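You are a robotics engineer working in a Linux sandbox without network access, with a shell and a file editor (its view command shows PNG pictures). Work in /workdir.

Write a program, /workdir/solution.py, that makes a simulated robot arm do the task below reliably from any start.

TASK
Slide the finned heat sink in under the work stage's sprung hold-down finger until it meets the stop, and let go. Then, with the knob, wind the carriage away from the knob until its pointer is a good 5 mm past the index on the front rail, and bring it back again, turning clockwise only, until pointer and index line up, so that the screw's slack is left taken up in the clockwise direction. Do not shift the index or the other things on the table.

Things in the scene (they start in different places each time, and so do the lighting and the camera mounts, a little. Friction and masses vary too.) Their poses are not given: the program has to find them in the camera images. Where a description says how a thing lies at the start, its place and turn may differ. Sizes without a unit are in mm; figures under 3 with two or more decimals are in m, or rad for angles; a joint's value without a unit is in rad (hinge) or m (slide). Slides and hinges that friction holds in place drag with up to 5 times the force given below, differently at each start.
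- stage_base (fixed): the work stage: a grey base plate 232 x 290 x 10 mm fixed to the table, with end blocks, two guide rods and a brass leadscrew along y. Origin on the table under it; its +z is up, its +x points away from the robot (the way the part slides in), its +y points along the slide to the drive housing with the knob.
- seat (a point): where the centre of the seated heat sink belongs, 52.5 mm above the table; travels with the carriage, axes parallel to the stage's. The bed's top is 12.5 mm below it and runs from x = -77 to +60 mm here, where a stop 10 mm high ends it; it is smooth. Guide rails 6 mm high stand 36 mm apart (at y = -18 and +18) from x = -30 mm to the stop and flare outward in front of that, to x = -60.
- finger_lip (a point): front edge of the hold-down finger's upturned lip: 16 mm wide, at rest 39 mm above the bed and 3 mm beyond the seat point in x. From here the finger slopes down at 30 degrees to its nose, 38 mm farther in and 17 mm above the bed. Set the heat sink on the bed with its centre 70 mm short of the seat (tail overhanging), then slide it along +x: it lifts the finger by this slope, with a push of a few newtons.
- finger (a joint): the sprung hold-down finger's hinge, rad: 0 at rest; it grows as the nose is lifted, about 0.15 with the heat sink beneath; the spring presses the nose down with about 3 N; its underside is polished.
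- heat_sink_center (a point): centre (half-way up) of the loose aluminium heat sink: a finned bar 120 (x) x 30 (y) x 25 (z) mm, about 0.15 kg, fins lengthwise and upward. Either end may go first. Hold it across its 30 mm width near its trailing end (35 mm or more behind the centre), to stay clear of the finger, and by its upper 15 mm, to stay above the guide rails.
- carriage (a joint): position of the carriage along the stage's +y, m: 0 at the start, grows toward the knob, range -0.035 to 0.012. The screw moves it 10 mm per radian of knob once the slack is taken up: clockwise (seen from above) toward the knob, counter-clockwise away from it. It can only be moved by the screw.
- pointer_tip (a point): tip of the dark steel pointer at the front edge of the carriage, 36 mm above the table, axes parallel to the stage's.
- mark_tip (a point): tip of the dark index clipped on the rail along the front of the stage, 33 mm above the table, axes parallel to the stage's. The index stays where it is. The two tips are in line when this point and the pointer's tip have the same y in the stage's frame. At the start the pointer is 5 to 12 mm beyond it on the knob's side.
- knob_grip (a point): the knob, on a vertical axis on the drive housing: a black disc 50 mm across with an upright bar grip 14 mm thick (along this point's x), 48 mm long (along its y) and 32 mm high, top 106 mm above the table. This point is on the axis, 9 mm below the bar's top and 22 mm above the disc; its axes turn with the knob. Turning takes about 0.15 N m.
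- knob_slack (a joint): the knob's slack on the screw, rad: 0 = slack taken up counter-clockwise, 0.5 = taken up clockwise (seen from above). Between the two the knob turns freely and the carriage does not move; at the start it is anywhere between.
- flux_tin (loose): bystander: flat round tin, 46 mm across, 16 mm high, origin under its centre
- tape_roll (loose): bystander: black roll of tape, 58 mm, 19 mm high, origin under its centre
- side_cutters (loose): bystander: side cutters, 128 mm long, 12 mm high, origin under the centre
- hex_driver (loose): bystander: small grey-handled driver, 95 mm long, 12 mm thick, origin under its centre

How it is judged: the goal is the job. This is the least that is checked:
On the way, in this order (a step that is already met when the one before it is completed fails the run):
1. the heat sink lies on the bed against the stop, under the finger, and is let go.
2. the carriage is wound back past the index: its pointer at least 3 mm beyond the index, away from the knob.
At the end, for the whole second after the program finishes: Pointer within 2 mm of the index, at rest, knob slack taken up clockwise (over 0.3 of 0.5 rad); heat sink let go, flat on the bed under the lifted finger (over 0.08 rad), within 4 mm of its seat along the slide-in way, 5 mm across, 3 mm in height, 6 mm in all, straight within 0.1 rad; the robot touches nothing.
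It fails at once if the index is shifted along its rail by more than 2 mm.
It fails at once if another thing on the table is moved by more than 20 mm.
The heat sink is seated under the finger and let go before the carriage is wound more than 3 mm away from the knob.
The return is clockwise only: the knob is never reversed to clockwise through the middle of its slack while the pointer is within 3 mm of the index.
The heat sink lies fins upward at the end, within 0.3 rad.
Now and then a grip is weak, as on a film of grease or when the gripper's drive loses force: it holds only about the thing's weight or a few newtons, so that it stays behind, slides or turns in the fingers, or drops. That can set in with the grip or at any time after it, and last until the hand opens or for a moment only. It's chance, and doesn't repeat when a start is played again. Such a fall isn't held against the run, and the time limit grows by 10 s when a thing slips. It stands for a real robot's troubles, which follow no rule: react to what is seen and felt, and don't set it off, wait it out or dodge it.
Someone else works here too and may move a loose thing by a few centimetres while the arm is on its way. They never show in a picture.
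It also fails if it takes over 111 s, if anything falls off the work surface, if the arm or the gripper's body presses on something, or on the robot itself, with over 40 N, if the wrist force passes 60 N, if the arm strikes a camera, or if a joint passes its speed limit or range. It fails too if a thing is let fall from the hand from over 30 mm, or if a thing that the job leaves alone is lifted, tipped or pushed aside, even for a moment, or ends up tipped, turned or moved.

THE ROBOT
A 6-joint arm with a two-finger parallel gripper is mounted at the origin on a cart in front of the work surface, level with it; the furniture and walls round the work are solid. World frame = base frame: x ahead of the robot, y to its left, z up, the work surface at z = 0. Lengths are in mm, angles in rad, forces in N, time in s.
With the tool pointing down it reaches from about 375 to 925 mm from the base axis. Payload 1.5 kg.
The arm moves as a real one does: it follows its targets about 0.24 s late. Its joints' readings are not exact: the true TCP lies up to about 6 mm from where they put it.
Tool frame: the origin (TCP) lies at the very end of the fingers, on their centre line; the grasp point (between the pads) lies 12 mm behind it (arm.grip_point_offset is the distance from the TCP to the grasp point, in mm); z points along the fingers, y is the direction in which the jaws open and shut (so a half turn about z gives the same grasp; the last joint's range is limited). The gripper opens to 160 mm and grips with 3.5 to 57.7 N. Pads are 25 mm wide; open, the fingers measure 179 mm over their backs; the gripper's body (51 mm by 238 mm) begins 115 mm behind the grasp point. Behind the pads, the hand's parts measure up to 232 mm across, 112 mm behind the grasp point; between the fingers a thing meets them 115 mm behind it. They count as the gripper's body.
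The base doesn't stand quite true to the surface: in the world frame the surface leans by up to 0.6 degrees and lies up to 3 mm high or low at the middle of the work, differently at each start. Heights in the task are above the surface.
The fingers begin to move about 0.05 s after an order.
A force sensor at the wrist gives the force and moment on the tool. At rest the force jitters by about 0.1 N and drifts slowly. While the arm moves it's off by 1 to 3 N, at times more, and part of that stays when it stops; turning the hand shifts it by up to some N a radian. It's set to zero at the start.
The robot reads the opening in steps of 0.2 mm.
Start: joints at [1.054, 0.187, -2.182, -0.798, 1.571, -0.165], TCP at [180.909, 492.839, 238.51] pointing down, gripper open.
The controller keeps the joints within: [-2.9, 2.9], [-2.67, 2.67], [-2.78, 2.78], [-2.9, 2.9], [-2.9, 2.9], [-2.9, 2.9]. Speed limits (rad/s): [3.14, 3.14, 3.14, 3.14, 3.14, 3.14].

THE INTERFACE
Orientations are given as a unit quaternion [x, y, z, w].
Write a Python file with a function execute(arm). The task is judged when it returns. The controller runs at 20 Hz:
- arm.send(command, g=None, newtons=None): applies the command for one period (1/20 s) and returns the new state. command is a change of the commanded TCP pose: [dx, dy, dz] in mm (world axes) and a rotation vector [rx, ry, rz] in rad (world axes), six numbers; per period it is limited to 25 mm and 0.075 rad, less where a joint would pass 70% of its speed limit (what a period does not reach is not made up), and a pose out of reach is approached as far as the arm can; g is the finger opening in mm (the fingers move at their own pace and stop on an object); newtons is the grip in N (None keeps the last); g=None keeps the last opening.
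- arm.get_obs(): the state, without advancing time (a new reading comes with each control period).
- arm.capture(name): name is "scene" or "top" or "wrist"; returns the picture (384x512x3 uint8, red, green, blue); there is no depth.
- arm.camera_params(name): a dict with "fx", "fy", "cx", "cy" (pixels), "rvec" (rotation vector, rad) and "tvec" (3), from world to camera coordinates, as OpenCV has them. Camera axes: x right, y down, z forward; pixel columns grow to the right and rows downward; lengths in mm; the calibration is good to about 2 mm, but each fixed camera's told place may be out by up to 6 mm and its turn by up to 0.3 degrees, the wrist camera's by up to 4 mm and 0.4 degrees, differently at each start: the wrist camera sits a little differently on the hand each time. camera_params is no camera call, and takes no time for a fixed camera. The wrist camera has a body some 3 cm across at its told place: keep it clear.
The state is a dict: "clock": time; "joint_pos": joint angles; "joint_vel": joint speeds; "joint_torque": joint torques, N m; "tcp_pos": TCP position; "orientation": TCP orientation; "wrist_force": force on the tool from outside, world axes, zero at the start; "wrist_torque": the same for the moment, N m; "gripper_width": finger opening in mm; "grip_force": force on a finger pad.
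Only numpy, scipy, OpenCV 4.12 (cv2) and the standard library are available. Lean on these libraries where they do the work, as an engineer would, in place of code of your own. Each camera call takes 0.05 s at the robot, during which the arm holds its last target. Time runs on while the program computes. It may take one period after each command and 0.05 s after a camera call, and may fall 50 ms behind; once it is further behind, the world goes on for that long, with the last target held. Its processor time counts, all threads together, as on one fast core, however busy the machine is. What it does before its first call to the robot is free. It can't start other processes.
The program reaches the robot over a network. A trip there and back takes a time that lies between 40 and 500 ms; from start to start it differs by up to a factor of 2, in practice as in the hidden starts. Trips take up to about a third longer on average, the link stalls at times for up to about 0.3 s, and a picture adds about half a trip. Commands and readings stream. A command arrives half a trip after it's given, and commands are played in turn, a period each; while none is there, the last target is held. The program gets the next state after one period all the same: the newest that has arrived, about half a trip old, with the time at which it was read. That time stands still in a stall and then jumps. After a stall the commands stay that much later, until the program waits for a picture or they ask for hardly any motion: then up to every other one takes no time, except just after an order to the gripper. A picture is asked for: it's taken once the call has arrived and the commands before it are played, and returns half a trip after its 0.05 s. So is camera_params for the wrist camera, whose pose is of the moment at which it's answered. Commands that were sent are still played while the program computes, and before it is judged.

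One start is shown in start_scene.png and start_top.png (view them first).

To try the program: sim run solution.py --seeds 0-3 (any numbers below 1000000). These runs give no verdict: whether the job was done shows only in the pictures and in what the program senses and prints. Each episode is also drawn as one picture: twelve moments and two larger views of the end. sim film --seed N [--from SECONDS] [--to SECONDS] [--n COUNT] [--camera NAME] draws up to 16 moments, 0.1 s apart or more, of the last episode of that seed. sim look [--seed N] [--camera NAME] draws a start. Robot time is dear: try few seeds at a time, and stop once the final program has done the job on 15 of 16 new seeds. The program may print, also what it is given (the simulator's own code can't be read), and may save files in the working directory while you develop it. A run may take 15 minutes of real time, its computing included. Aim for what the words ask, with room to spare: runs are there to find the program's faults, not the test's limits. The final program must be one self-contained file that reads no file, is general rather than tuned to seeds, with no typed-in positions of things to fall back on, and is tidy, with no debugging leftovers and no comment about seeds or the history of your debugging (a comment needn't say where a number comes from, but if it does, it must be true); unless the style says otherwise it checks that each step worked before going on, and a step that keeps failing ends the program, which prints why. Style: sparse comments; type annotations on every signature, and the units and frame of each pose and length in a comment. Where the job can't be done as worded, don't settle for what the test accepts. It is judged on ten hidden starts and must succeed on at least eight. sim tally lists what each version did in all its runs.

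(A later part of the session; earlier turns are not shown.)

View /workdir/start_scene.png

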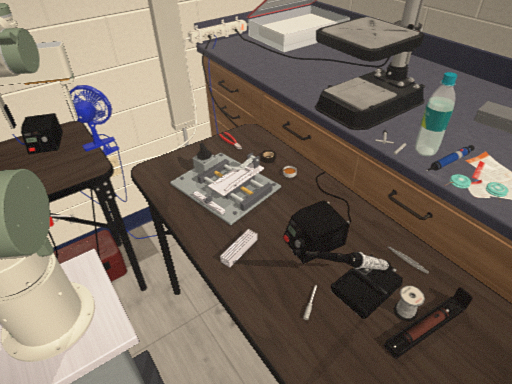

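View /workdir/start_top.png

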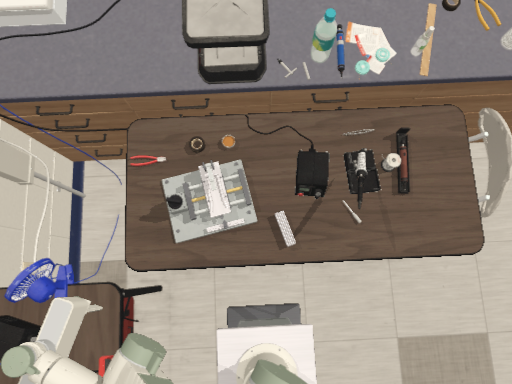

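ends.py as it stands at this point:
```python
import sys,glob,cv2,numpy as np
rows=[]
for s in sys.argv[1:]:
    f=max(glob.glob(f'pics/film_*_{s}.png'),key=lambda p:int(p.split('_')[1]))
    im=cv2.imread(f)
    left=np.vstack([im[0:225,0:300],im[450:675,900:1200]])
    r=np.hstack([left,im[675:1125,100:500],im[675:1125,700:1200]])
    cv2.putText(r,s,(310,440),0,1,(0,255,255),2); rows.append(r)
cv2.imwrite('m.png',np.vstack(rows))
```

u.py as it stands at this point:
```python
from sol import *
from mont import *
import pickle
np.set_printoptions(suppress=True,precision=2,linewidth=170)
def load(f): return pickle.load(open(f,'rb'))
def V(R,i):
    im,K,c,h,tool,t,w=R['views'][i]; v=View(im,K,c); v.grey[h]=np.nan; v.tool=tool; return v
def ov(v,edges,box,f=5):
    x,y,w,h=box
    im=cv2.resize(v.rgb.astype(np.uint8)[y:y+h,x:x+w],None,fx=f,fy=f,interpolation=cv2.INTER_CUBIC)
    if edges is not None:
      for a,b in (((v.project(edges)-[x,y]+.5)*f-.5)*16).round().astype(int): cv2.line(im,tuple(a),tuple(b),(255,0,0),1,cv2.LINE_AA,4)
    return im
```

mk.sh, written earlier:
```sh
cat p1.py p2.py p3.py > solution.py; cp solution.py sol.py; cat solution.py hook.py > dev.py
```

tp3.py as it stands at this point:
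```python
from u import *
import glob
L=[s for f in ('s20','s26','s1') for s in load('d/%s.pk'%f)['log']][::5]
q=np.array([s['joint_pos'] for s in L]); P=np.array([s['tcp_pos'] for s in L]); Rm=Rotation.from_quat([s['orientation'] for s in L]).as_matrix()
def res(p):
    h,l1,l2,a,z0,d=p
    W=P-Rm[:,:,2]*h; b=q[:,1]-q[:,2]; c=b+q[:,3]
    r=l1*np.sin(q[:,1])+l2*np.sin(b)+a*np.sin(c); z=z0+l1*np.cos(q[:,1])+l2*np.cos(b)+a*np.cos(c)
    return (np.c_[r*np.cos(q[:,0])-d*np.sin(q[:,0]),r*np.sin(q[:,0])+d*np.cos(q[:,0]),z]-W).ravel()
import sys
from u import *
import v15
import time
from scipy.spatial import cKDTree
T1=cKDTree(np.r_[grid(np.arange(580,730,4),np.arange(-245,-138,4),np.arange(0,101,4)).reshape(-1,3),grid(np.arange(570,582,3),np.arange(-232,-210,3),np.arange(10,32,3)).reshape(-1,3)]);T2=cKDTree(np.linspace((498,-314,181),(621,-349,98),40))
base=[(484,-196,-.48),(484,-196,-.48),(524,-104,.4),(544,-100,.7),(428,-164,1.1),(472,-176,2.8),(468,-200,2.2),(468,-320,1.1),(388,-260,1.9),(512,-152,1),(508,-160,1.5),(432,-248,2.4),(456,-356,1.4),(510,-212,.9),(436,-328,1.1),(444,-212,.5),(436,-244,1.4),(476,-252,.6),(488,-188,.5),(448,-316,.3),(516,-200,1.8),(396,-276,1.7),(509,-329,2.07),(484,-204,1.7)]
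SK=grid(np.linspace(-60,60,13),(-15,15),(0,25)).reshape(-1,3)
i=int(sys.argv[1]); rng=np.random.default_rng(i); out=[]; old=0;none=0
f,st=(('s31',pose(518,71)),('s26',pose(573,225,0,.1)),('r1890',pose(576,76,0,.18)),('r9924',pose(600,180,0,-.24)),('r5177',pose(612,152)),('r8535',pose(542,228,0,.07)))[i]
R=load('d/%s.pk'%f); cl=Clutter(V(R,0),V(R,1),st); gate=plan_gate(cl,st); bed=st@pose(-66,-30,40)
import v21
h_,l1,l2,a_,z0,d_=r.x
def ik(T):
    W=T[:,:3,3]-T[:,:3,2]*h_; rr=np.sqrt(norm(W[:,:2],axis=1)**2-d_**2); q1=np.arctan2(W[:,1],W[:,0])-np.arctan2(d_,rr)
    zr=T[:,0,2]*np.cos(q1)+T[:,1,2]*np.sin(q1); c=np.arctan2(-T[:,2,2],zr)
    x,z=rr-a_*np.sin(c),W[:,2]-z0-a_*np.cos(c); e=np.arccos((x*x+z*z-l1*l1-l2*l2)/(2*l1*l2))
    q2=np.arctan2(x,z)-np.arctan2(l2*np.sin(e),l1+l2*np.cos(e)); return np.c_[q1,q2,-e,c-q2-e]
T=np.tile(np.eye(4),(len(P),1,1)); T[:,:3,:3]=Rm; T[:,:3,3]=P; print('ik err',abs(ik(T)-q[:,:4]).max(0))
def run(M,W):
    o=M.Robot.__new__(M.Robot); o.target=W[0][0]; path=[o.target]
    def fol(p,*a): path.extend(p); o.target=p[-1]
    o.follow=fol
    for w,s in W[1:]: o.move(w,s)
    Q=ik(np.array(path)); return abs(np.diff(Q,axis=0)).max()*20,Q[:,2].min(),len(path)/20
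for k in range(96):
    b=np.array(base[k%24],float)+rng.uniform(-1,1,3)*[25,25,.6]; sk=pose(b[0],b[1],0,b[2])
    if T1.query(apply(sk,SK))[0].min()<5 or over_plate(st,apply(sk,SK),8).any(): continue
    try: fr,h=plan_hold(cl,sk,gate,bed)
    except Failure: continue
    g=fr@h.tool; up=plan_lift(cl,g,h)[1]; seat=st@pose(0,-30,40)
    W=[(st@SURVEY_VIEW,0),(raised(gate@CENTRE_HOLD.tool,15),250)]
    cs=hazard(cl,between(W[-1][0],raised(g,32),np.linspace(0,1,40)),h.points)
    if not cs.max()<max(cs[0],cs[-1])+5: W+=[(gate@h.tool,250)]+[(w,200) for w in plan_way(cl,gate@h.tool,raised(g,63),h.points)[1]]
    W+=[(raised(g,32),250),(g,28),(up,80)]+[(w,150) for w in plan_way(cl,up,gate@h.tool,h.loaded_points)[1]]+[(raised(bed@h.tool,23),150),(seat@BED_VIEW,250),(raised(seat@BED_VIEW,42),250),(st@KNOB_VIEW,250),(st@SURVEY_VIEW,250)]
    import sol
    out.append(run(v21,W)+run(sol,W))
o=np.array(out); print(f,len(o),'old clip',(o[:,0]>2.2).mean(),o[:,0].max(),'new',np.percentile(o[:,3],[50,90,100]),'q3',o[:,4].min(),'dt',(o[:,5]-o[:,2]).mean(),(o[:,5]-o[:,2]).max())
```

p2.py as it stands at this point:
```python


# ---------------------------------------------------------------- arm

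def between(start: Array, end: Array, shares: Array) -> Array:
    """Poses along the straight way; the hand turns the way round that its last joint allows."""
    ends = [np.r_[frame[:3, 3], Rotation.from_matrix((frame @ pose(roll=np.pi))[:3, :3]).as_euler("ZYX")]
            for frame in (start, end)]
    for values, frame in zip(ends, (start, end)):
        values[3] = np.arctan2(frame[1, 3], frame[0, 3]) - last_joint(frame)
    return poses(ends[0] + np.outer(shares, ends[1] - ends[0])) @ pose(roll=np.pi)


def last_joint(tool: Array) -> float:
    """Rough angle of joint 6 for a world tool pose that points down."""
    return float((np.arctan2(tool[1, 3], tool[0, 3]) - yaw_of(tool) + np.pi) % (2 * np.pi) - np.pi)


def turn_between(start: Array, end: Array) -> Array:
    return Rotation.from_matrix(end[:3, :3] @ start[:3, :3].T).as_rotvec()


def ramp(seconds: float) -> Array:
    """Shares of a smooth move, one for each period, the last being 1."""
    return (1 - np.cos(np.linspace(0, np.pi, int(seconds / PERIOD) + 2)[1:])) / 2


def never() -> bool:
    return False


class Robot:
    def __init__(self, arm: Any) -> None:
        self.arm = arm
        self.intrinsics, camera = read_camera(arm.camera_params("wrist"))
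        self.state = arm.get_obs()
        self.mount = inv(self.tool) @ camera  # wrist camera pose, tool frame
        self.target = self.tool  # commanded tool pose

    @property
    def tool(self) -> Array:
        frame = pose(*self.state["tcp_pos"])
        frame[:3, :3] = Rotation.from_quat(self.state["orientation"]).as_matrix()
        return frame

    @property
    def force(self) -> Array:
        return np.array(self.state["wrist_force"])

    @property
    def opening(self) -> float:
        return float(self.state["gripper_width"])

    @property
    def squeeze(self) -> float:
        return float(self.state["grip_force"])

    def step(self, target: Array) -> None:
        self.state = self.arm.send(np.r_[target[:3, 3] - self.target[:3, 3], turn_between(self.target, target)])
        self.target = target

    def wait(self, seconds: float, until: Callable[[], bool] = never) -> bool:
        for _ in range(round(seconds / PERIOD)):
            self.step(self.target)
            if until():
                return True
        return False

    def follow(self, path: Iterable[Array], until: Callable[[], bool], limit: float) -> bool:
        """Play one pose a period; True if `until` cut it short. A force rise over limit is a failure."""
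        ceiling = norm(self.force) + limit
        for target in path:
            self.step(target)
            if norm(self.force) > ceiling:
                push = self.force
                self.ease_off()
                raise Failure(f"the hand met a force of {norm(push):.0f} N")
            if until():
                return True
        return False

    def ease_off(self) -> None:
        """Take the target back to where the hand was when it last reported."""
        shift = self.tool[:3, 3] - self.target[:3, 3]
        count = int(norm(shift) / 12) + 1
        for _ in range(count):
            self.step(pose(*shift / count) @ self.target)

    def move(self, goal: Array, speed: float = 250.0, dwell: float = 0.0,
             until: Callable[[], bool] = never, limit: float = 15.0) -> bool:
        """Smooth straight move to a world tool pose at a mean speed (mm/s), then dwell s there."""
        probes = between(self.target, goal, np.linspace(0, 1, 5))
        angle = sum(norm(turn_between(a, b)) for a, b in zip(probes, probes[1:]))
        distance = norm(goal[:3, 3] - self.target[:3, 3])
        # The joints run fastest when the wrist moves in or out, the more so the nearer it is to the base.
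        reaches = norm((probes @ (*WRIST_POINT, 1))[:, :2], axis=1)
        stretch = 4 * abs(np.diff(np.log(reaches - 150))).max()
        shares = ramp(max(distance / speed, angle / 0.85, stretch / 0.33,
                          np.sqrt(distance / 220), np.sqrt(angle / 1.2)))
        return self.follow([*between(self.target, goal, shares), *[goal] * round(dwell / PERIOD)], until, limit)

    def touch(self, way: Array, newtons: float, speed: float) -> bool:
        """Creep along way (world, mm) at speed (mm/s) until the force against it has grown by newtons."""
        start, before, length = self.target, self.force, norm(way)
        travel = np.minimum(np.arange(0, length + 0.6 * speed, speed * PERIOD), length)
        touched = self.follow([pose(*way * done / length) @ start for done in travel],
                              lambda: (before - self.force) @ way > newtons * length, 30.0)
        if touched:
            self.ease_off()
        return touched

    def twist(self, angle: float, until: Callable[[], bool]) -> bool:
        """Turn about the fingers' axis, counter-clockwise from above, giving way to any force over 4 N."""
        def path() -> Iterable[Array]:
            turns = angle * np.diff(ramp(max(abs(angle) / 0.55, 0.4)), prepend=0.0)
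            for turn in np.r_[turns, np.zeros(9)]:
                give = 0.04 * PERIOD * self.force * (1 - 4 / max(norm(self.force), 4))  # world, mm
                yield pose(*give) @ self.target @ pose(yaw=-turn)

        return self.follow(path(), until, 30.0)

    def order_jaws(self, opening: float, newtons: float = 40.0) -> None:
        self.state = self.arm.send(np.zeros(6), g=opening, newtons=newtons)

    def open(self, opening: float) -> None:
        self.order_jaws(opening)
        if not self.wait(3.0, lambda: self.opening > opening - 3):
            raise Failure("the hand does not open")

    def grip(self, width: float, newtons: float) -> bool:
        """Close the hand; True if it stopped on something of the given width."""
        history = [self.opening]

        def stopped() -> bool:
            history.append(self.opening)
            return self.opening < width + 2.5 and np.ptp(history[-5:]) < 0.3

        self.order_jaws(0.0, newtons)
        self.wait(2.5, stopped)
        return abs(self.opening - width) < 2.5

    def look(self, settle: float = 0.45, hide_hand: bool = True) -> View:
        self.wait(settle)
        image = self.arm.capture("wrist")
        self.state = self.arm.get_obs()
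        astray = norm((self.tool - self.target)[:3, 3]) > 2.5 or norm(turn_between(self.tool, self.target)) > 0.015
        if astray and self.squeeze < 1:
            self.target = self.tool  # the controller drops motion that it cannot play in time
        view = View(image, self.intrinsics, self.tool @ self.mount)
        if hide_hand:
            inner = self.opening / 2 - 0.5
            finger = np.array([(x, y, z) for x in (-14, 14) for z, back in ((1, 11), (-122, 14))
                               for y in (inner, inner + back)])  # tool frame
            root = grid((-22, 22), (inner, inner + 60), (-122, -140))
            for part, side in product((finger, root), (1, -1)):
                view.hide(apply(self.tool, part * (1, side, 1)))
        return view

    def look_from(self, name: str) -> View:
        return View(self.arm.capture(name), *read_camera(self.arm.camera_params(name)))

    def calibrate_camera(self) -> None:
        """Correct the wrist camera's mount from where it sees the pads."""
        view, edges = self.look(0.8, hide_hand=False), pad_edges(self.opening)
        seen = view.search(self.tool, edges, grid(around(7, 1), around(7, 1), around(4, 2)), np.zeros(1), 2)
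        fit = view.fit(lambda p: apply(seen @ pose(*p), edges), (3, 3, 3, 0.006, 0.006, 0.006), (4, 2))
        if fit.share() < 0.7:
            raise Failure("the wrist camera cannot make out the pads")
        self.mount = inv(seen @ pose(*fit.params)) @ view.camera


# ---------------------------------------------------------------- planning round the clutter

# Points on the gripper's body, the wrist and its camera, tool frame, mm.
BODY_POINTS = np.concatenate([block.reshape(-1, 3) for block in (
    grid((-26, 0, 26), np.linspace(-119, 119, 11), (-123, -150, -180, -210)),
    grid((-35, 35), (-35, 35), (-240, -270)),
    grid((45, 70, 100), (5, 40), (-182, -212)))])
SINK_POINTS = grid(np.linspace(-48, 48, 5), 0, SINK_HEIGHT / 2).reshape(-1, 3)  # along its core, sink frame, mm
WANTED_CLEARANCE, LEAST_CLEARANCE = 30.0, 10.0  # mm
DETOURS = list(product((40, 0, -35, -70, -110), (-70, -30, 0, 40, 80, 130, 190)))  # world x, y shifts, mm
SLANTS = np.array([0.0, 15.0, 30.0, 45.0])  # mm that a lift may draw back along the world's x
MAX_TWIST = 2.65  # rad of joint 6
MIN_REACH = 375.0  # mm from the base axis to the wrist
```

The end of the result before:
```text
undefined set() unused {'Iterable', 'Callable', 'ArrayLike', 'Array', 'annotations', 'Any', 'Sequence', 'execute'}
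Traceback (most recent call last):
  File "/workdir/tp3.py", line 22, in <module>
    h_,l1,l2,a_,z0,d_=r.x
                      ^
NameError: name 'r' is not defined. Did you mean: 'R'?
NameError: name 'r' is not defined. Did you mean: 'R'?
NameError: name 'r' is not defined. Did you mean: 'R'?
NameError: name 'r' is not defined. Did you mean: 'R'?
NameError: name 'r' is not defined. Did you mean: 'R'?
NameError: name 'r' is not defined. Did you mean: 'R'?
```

```bash
cd /workdir && sed -i 's/^h_,l1,l2,a_,z0,d_=r.x/h_,l1,l2,a_,z0,d_=least_squares(res,[350,400,400,100,200,0]).x; print(h_,l1,l2,a_,z0,d_)/' tp3.py; for i in 0 1 2 3 4 5; do OMP_NUM_THREADS=1 python3 tp3.py $i > o$i.txt 2>&1 & done; wait; cat o0.txt; tail -qn1 o[1-5].txt
```

```text
275.16999999999996 420.4700000000001 333.93999999999994 206.46999999999994 339.5599999999998 86.33
ik err [0. 0. 0. 0.]
s31 80 old clip 0.2375 2.905163606467145 new [1.02 1.65 2.13] q3 -2.7706563927178176 dt 1.8412499999999998 4.999999999999998
s26 92 old clip 0.358695652173913 3.232946499918272 new [1.21 2.19 2.34] q3 -2.77037193304705 dt 1.4630434782608694 7.400000000000002
r1890 85 old clip 0.4588235294117647 2.872542550988255 new [1.45 2.16 2.16] q3 -2.7320551414473133 dt 0.7594117647058825 3.5500000000000007
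r9924 93 old clip 0.17204301075268819 3.1083428921163403 new [1.05 1.78 2.18] q3 -2.782181914060342 dt 1.2483870967741935 5.850000000000001
r5177 93 old clip 0.22580645161290322 3.344236521836339 new [0.95 2.01 2.28] q3 -2.7573202570944675 dt 1.1021505376344087 6.5
r8535 90 old clip 0.2777777777777778 3.1749563527130853 new [1.14 2.12 2.31] q3 -2.7671046887782738 dt 1.8244444444444443 6.85
```

```bash
cd /workdir && python3 - <<'E'
s=open('p2.py').read()
a=s.index('        # The joints run fastest'); b=s.index('        return self.follow([*between')
s=s[:a]+'''        # The joints run fastest when the hand tilts, or the wrist moves in or out near the base.
        tilt = 4 * norm(np.diff(probes[:, :3, 2], axis=0), axis=1).max()
        reaches = norm((probes @ (*WRIST_POINT, 1))[:, :2], axis=1)  # mm from the base axis
        stretch = 4 * abs(np.diff(np.log(reaches - 150))).max()
        shares = ramp(max(distance / speed, angle / 0.85, tilt / 0.3, stretch / 0.36,
                          np.sqrt(distance / 220), np.sqrt(angle / 1.2)))
'''+s[b:]
open('p2.py','w').write(s)
E
sed -i 's/^MIN_REACH = 375.0/MIN_REACH = 380.0/' p2.py p3.py; sh mk.sh; for i in 0 1 2 3 4 5; do OMP_NUM_THREADS=1 python3 tp3.py $i > o$i.txt 2>&1 & done; wait; tail -qn1 o[0-5].txt
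```

```text
undefined set() unused {'Array', 'execute', 'Iterable', 'Any', 'ArrayLike', 'Sequence', 'Callable', 'annotations'}
s31 80 old clip 0.225 2.905163606467145 new [0.98 1.38 1.51] q3 -2.7652668128878184 dt 1.6675 5.500000000000002
s26 92 old clip 0.3695652173913043 3.295847456429266 new [1.06 1.34 1.45] q3 -2.753452158306916 dt 1.6461956521739132 7.550000000000001
r1890 85 old clip 0.4588235294117647 2.8199528877824864 new [1.14 1.41 1.64] q3 -2.7320551414473133 dt 0.9870588235294119 4.399999999999999
r9924 93 old clip 0.16129032258064516 2.8461988273635974 new [0.87 1.3  1.43] q3 -2.7575668216060603 dt 1.4505376344086018 7.100000000000001
r5177 93 old clip 0.22580645161290322 3.344236521836339 new [0.97 1.33 1.82] q3 -2.7324815208949373 dt 1.1586021505376345 7.550000000000001
r8535 90 old clip 0.25555555555555554 3.1749563527130853 new [1.02 1.37 1.69] q3 -2.760495588025695 dt 1.9444444444444444 7.949999999999999
```

```bash
cd /workdir && awk 'length>120' solution.py; sim run solution.py --seeds 401,402,500,501 && python3 ends.py 401 402 500 501
```

View /workdir/m.png

```text
seed 401: ran (91.14 s, 1.38 s of it while the program computed)
  peaks (forces smoothed over 0.04 s; joint_speed as a share of its limit): {'wrist_N': 27.61, 'joint_speed': 0.46}; upsets: ['heat_sink was moved 19 mm at 11.0 s']
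  printed:
    Trying again: the heat sink is not firm in the hand
    Done: heat sink seated, pointer -0.1 mm from the index
seed 402: ran (68.88 s, 0.74 s of it while the program computed)
  peaks (forces smoothed over 0.04 s; joint_speed as a share of its limit): {'wrist_N': 26.89, 'joint_speed': 0.5}; upsets: ['heat_sink was moved 20 mm at 6.8 s']
  printed:
    Done: heat sink seated, pointer -0.1 mm from the index
seed 500: ran (66.96 s, 0.82 s of it while the program computed)
  peaks (forces smoothed over 0.04 s; joint_speed as a share of its limit): {'wrist_N': 27.36, 'joint_speed': 0.5}; upsets: ['heat_sink was moved 22 mm at 6.7 s']
  printed:
    Done: heat sink seated, pointer +0.2 mm from the index
seed 501: ran (62.52 s, 0.78 s of it while the program computed)
  peaks (forces smoothed over 0.04 s; joint_speed as a share of its limit): {'wrist_N': 31.93, 'joint_speed': 0.46}
  printed:
    Done: heat sink seated, pointer -0.1 mm from the index
seed 401 drawn, picture: /workdir/pics/film_72_401.png
seed 402 drawn, picture: /workdir/pics/film_72_402.png
seed 500 drawn, picture: /workdir/pics/film_72_500.png
seed 501 drawn, picture: /workdir/pics/film_72_501.png
4 run
```

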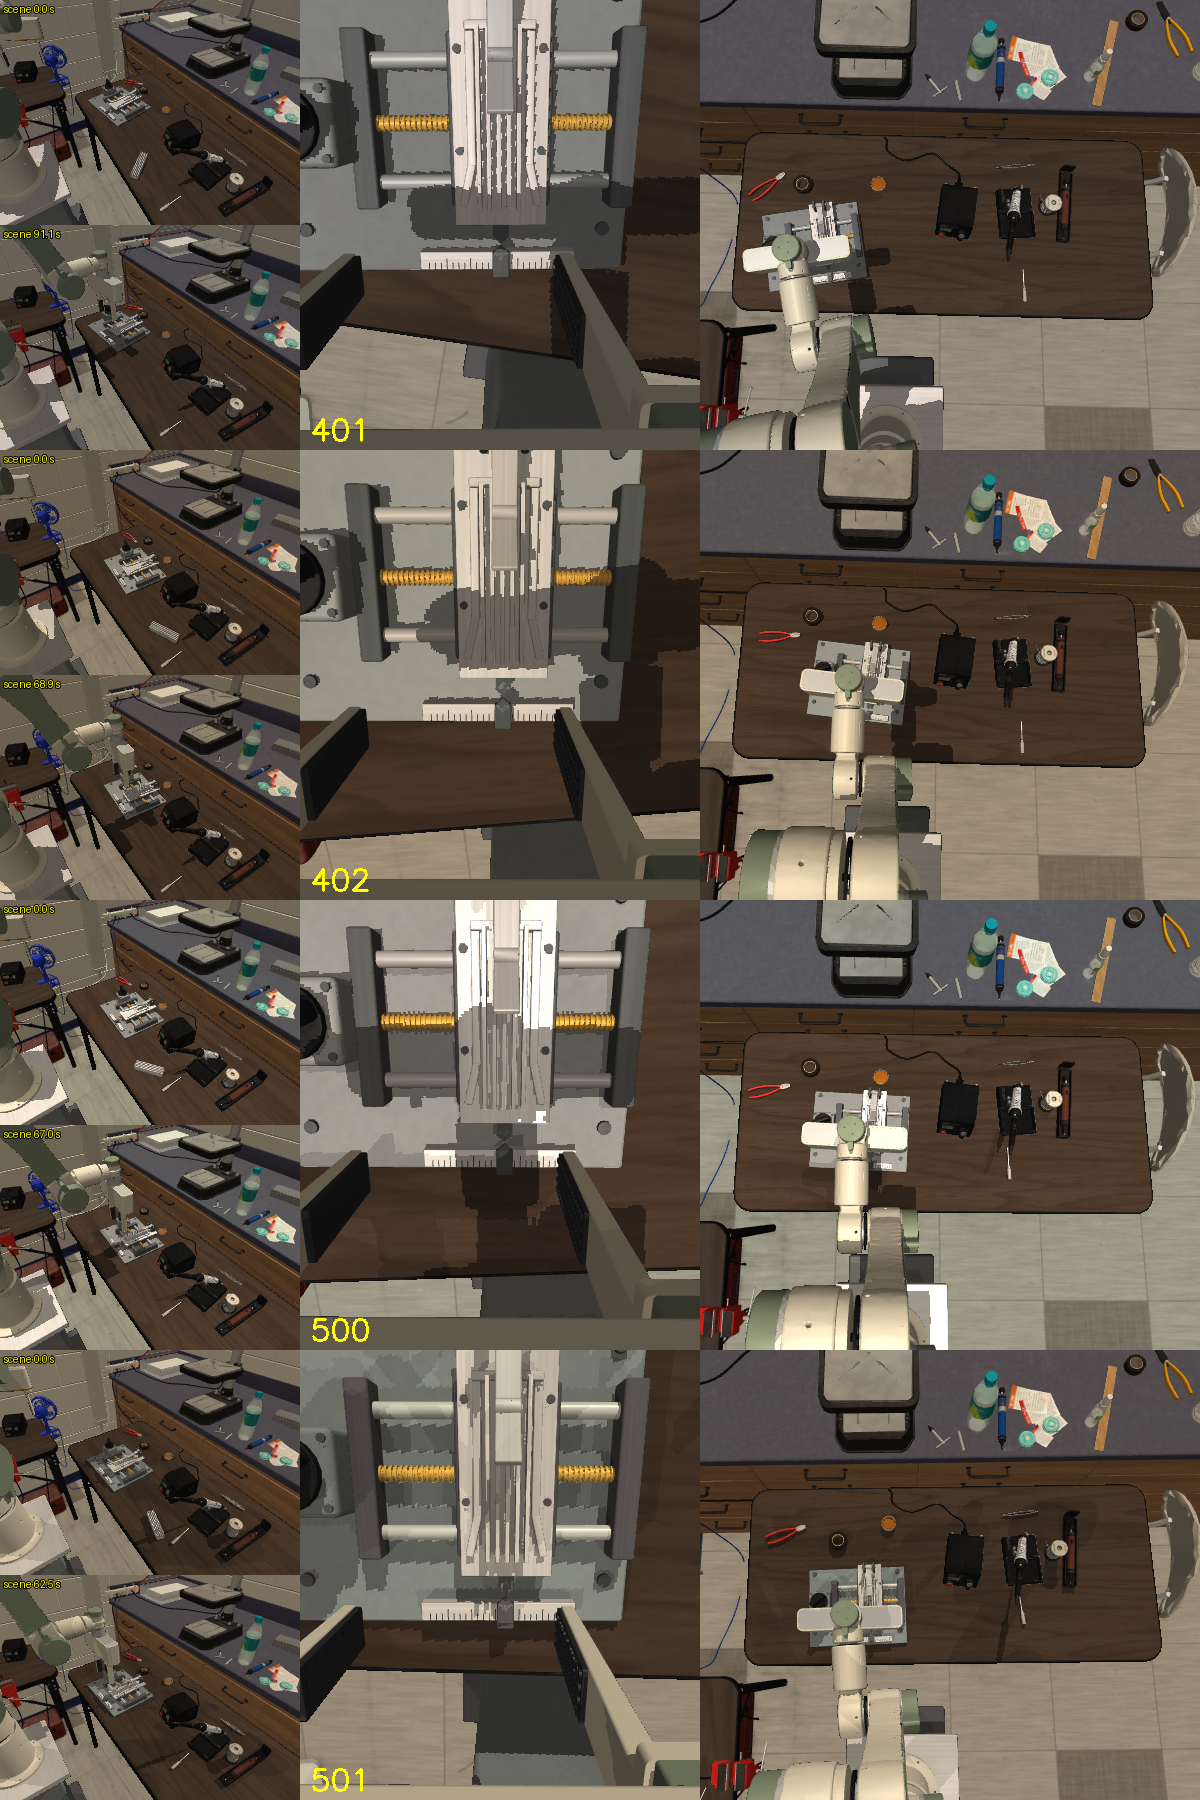

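```bash
cd /workdir && python3 t13.py | grep -E 'r5335|r1753'; sim film --seed 401 --from 18 --to 29 --n 12 --camera wrist
```

View /workdir/pics/part_5_401.png

```text
d/r5335.pk 6 p+0.58 old 10 ....... | 10 ....... [ 0.   0.  -0.4 -0.1] 17/17
picture: /workdir/pics/part_5_401.png
```

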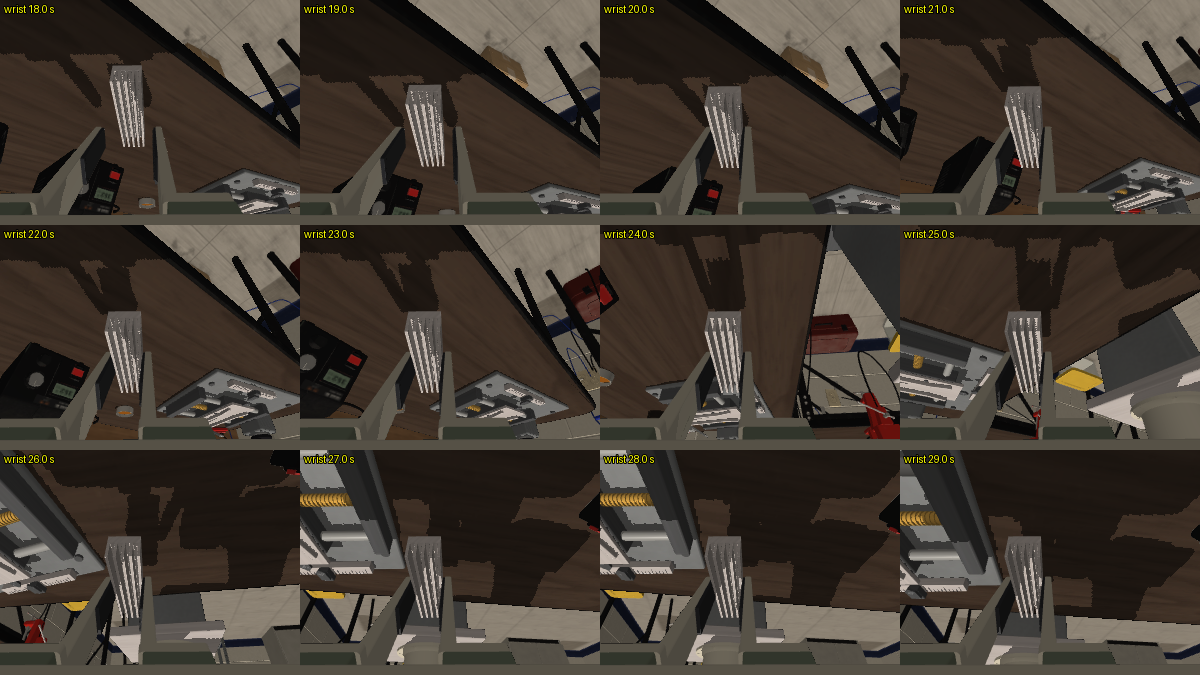

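```bash
cd /workdir && cat > t18.py <<'E'
from u import *
R=load('d/r5335.pk'); v=V(R,6); g=v.tool@inv(tool_down(0,0,10.5+4.8,0,.58)); rng=np.random.default_rng(0)
fits=[]; _f=View.fit
def fit(s,m,*a): r=_f(s,m,*a); fits.append(r); return r
View.fit=fit
print(measure_slip(v,g)); o=[]
for _ in range(60):
    s=measure_slip(v,g@pose(*rng.uniform(-1,1,5)*[2,.7,3,.008,.02])); o.append(np.r_[s if s is not None else [99]*4,fits[-1].matched.sum(),fits[-1].visible.sum()])
print(np.min(o,0),np.max(o,0))
print(sorted({round(s['grip_force'],1) for s in R['log'] if 17<s['clock']<26}))
E
python3 t18.py
```

```text
[0.02 0.05 0.13 0.  ]
[-2.32 -0.69 -3.09 -0.02 16.   16.  ] [ 1.92  0.93  3.14  0.02 17.   17.  ]
[54.0]
```

```bash
cd /workdir && sim run solution.py --seeds 502-505 && python3 ends.py 502 503 504 505
```

View /workdir/m.png

```text
seed 502: ran (81.12 s, 3.19 s of it while the program computed)
  peaks (forces smoothed over 0.04 s; joint_speed as a share of its limit): {'wrist_N': 25.38, 'joint_speed': 0.45}; upsets: ['heat_sink was moved 20 mm at 12.3 s']
  printed:
    Done: heat sink seated, pointer -0.1 mm from the index
seed 503: ran (59.8 s, 0.8 s of it while the program computed)
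  peaks (forces smoothed over 0.04 s; joint_speed as a share of its limit): {'wrist_N': 24.73, 'joint_speed': 0.51}
  printed:
    Done: heat sink seated, pointer +0.5 mm from the index
seed 504: ran (59.23 s, 0.77 s of it while the program computed)
  peaks (forces smoothed over 0.04 s; joint_speed as a share of its limit): {'wrist_N': 25.97, 'joint_speed': 0.47}
  printed:
    Done: heat sink seated, pointer +0.3 mm from the index
seed 505: ran (57.23 s, 0.77 s of it while the program computed)
  peaks (forces smoothed over 0.04 s; joint_speed as a share of its limit): {'wrist_N': 26.38, 'joint_speed': 0.47}
  printed:
    Done: heat sink seated, pointer +0.2 mm from the index
seed 502 drawn, picture: /workdir/pics/film_76_502.png
seed 503 drawn, picture: /workdir/pics/film_76_503.png
seed 504 drawn, picture: /workdir/pics/film_76_504.png
seed 505 drawn, picture: /workdir/pics/film_76_505.png
4 run
```

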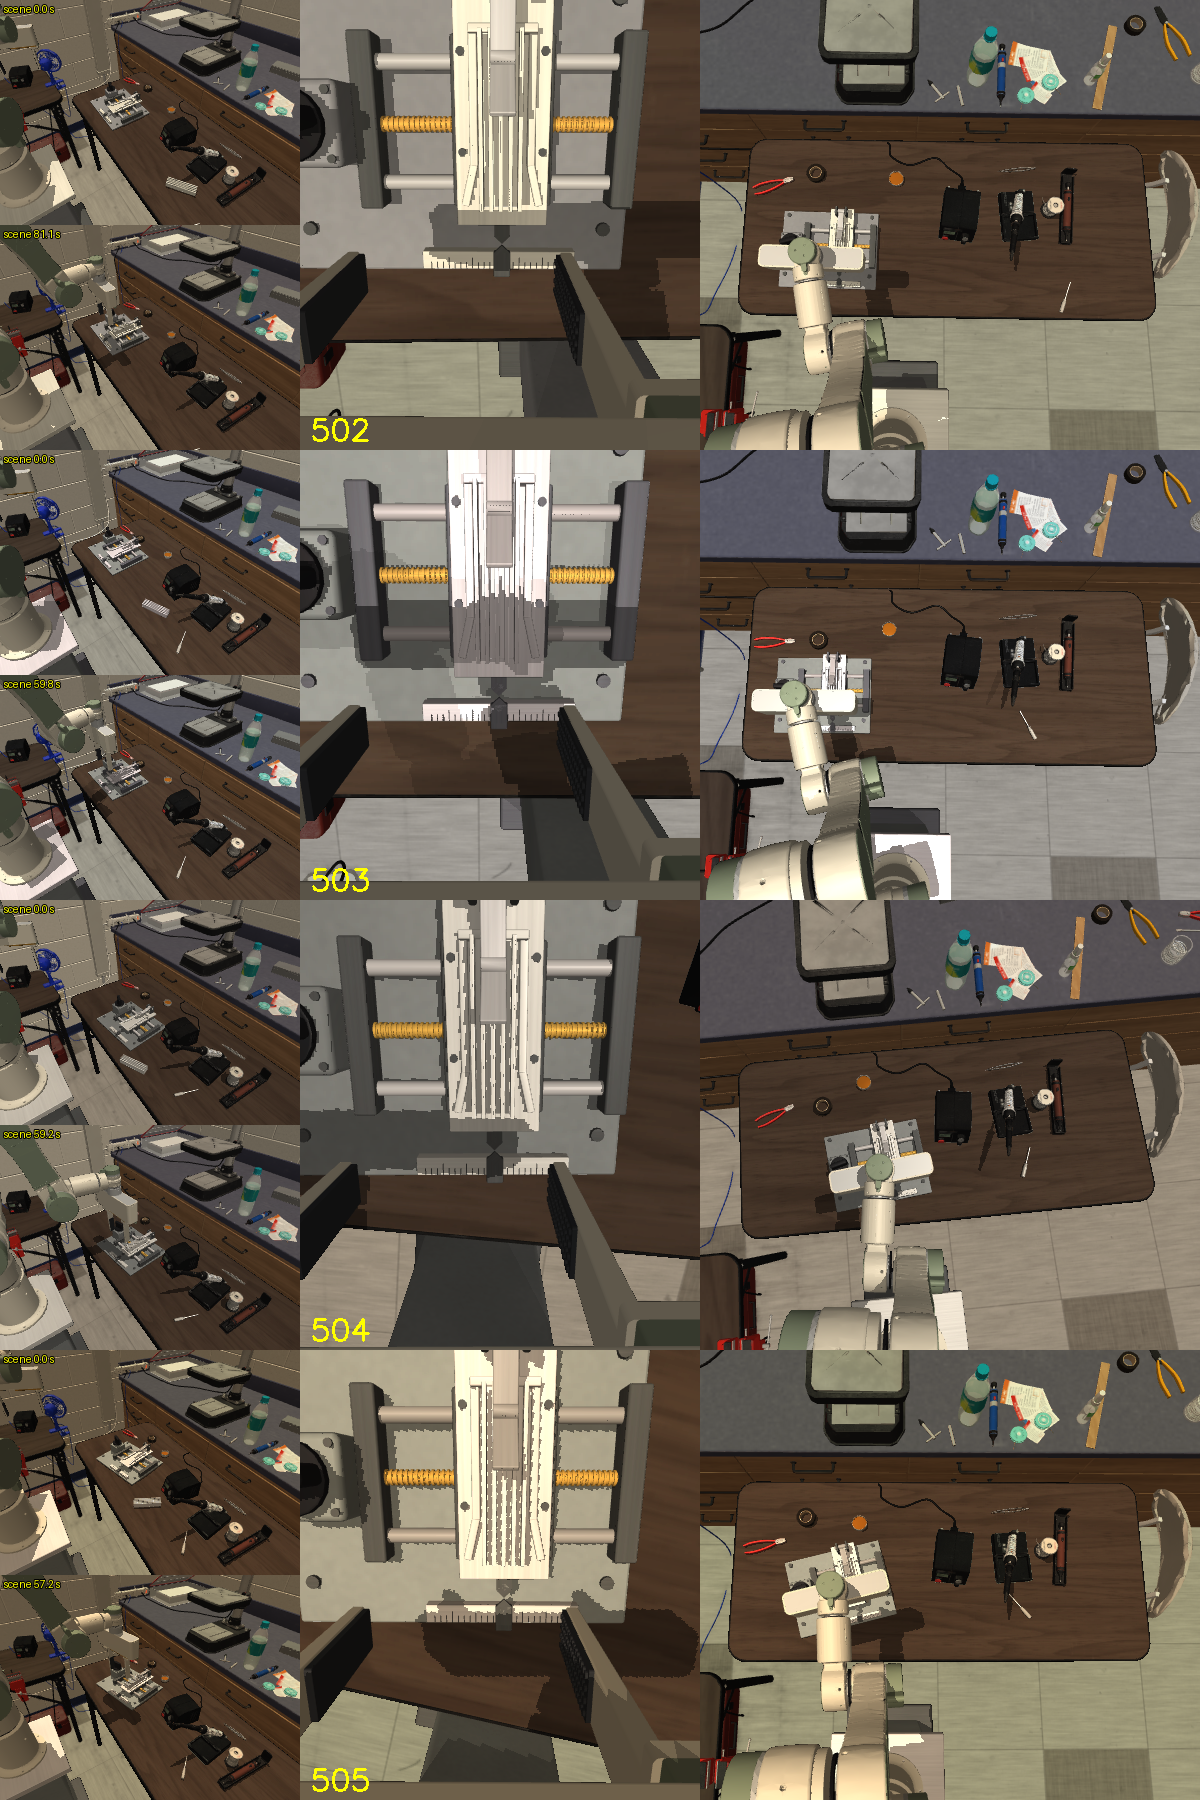

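```bash
cd /workdir && sim run solution.py --seeds 506-509 && python3 ends.py 506 507 508 509
```

View /workdir/m.png

```text
seed 506: ran (73.95 s, 1.26 s of it while the program computed)
  peaks (forces smoothed over 0.04 s; joint_speed as a share of its limit): {'wrist_N': 26.25, 'joint_speed': 0.5}; upsets: ['heat_sink was moved 34 mm at 6.3 s']
  printed:
    Trying again: the heat sink slipped out of the hand
    Done: heat sink seated, pointer +0.1 mm from the index
seed 507: ran (62.95 s, 1.69 s of it while the program computed)
  peaks (forces smoothed over 0.04 s; joint_speed as a share of its limit): {'wrist_N': 15.36, 'joint_speed': 0.47}
  printed:
    Done: heat sink seated, pointer +0.0 mm from the index
seed 508: ran (96.02 s, 1.76 s of it while the program computed)
  peaks (forces smoothed over 0.04 s; joint_speed as a share of its limit): {'wrist_N': 25.04, 'joint_speed': 0.48}; upsets: ['heat_sink was moved 34 mm at 7.8 s']
  printed:
    The heat sink slipped out of the hand
    Trying again: the heat sink is not firm in the hand
    Trying again: the heat sink slipped out of the hand
    Done: heat sink seated, pointer +0.1 mm from the index
seed 509: ran (59.73 s, 0.73 s of it while the program computed)
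  peaks (forces smoothed over 0.04 s; joint_speed as a share of its limit): {'wrist_N': 27.04, 'joint_speed': 0.45}
  printed:
    Done: heat sink seated, pointer +0.3 mm from the index
seed 506 drawn, picture: /workdir/pics/film_80_506.png
seed 507 drawn, picture: /workdir/pics/film_80_507.png
seed 508 drawn, picture: /workdir/pics/film_80_508.png
seed 509 drawn, picture: /workdir/pics/film_80_509.png
4 run
```

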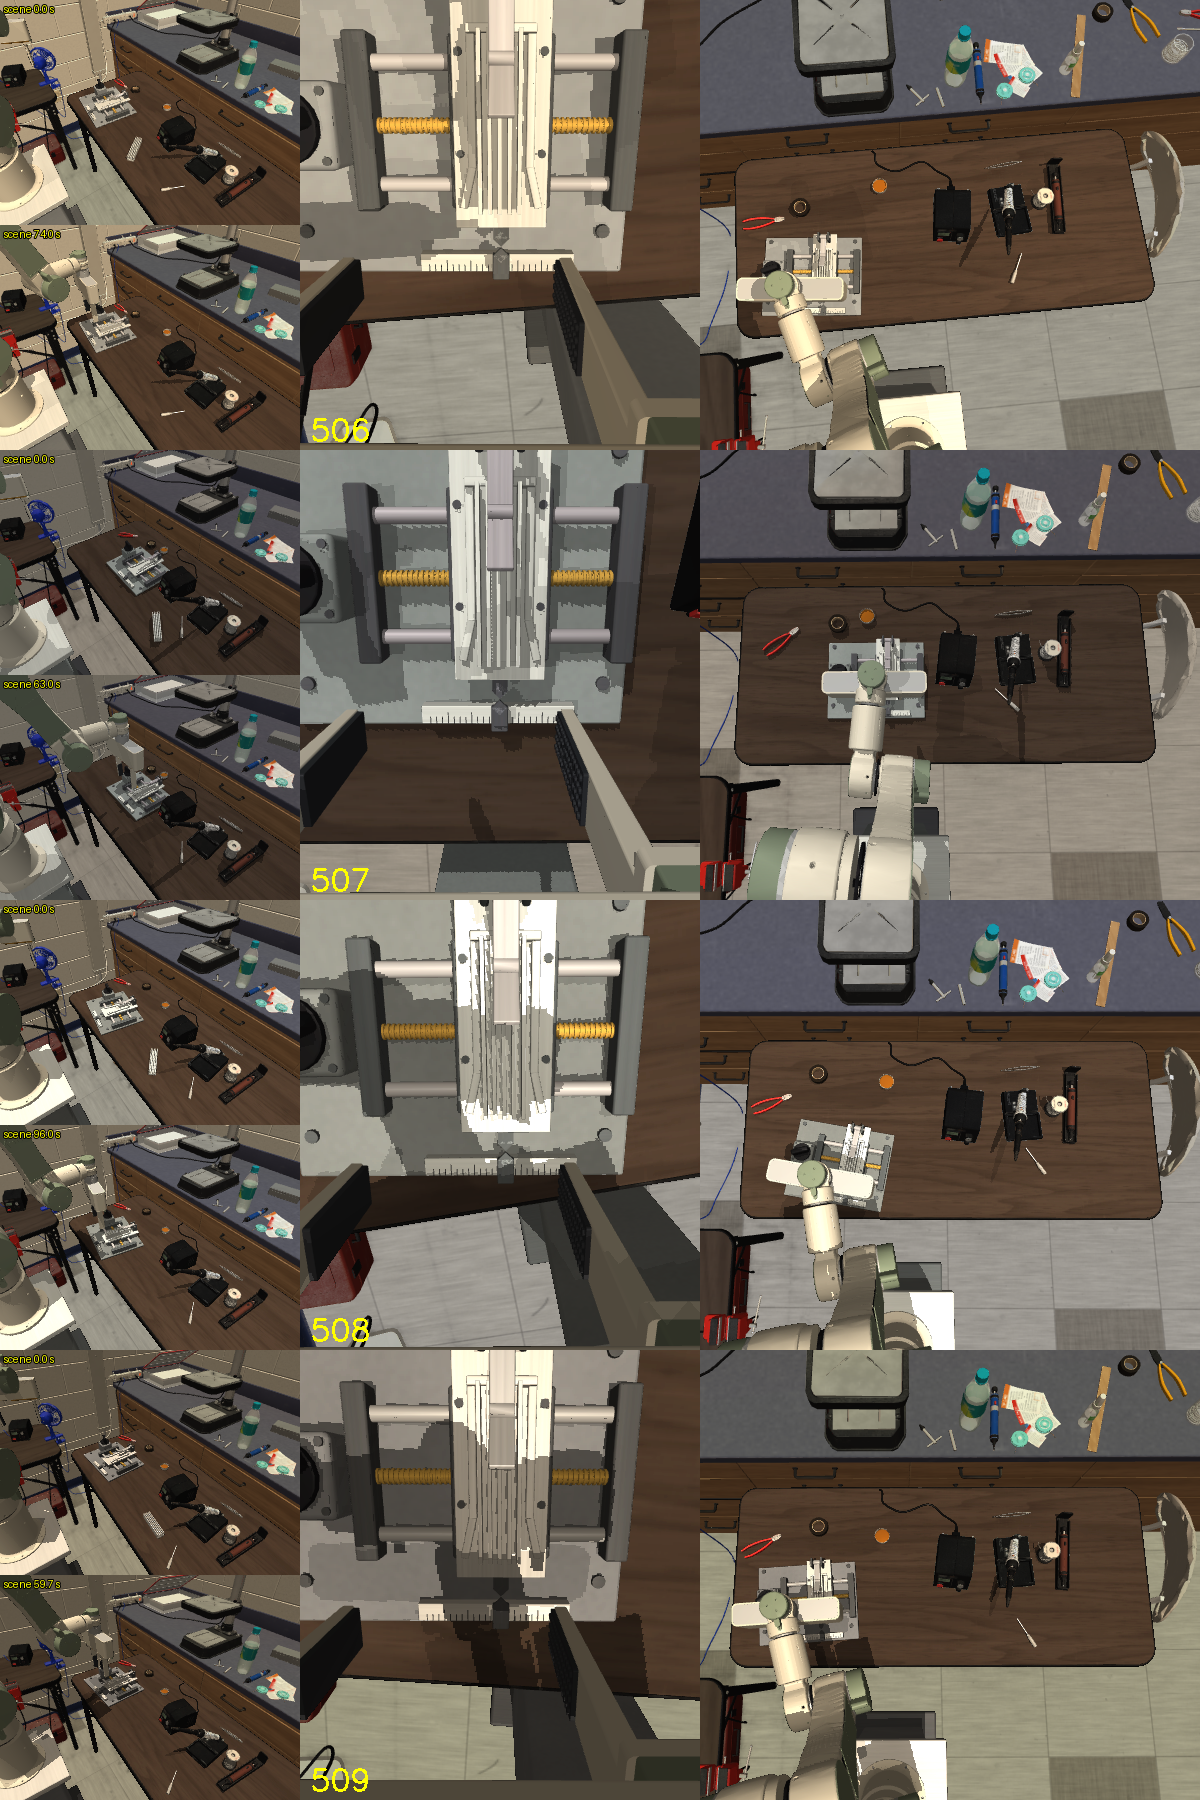

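```bash
cd /workdir && sim tally | tail -1; sim film --seed 508 --from 16 --to 23.5 --n 16 --camera wrist
```

View /workdir/pics/part_6_508.png

```text
version 24, solution.py as it stands: 12 runs, on seeds 401-402,500-509; peak wrist force 32 N, highest fall 18 mm, largest shift of a thing to be left alone 0 mm
picture: /workdir/pics/part_6_508.png
```

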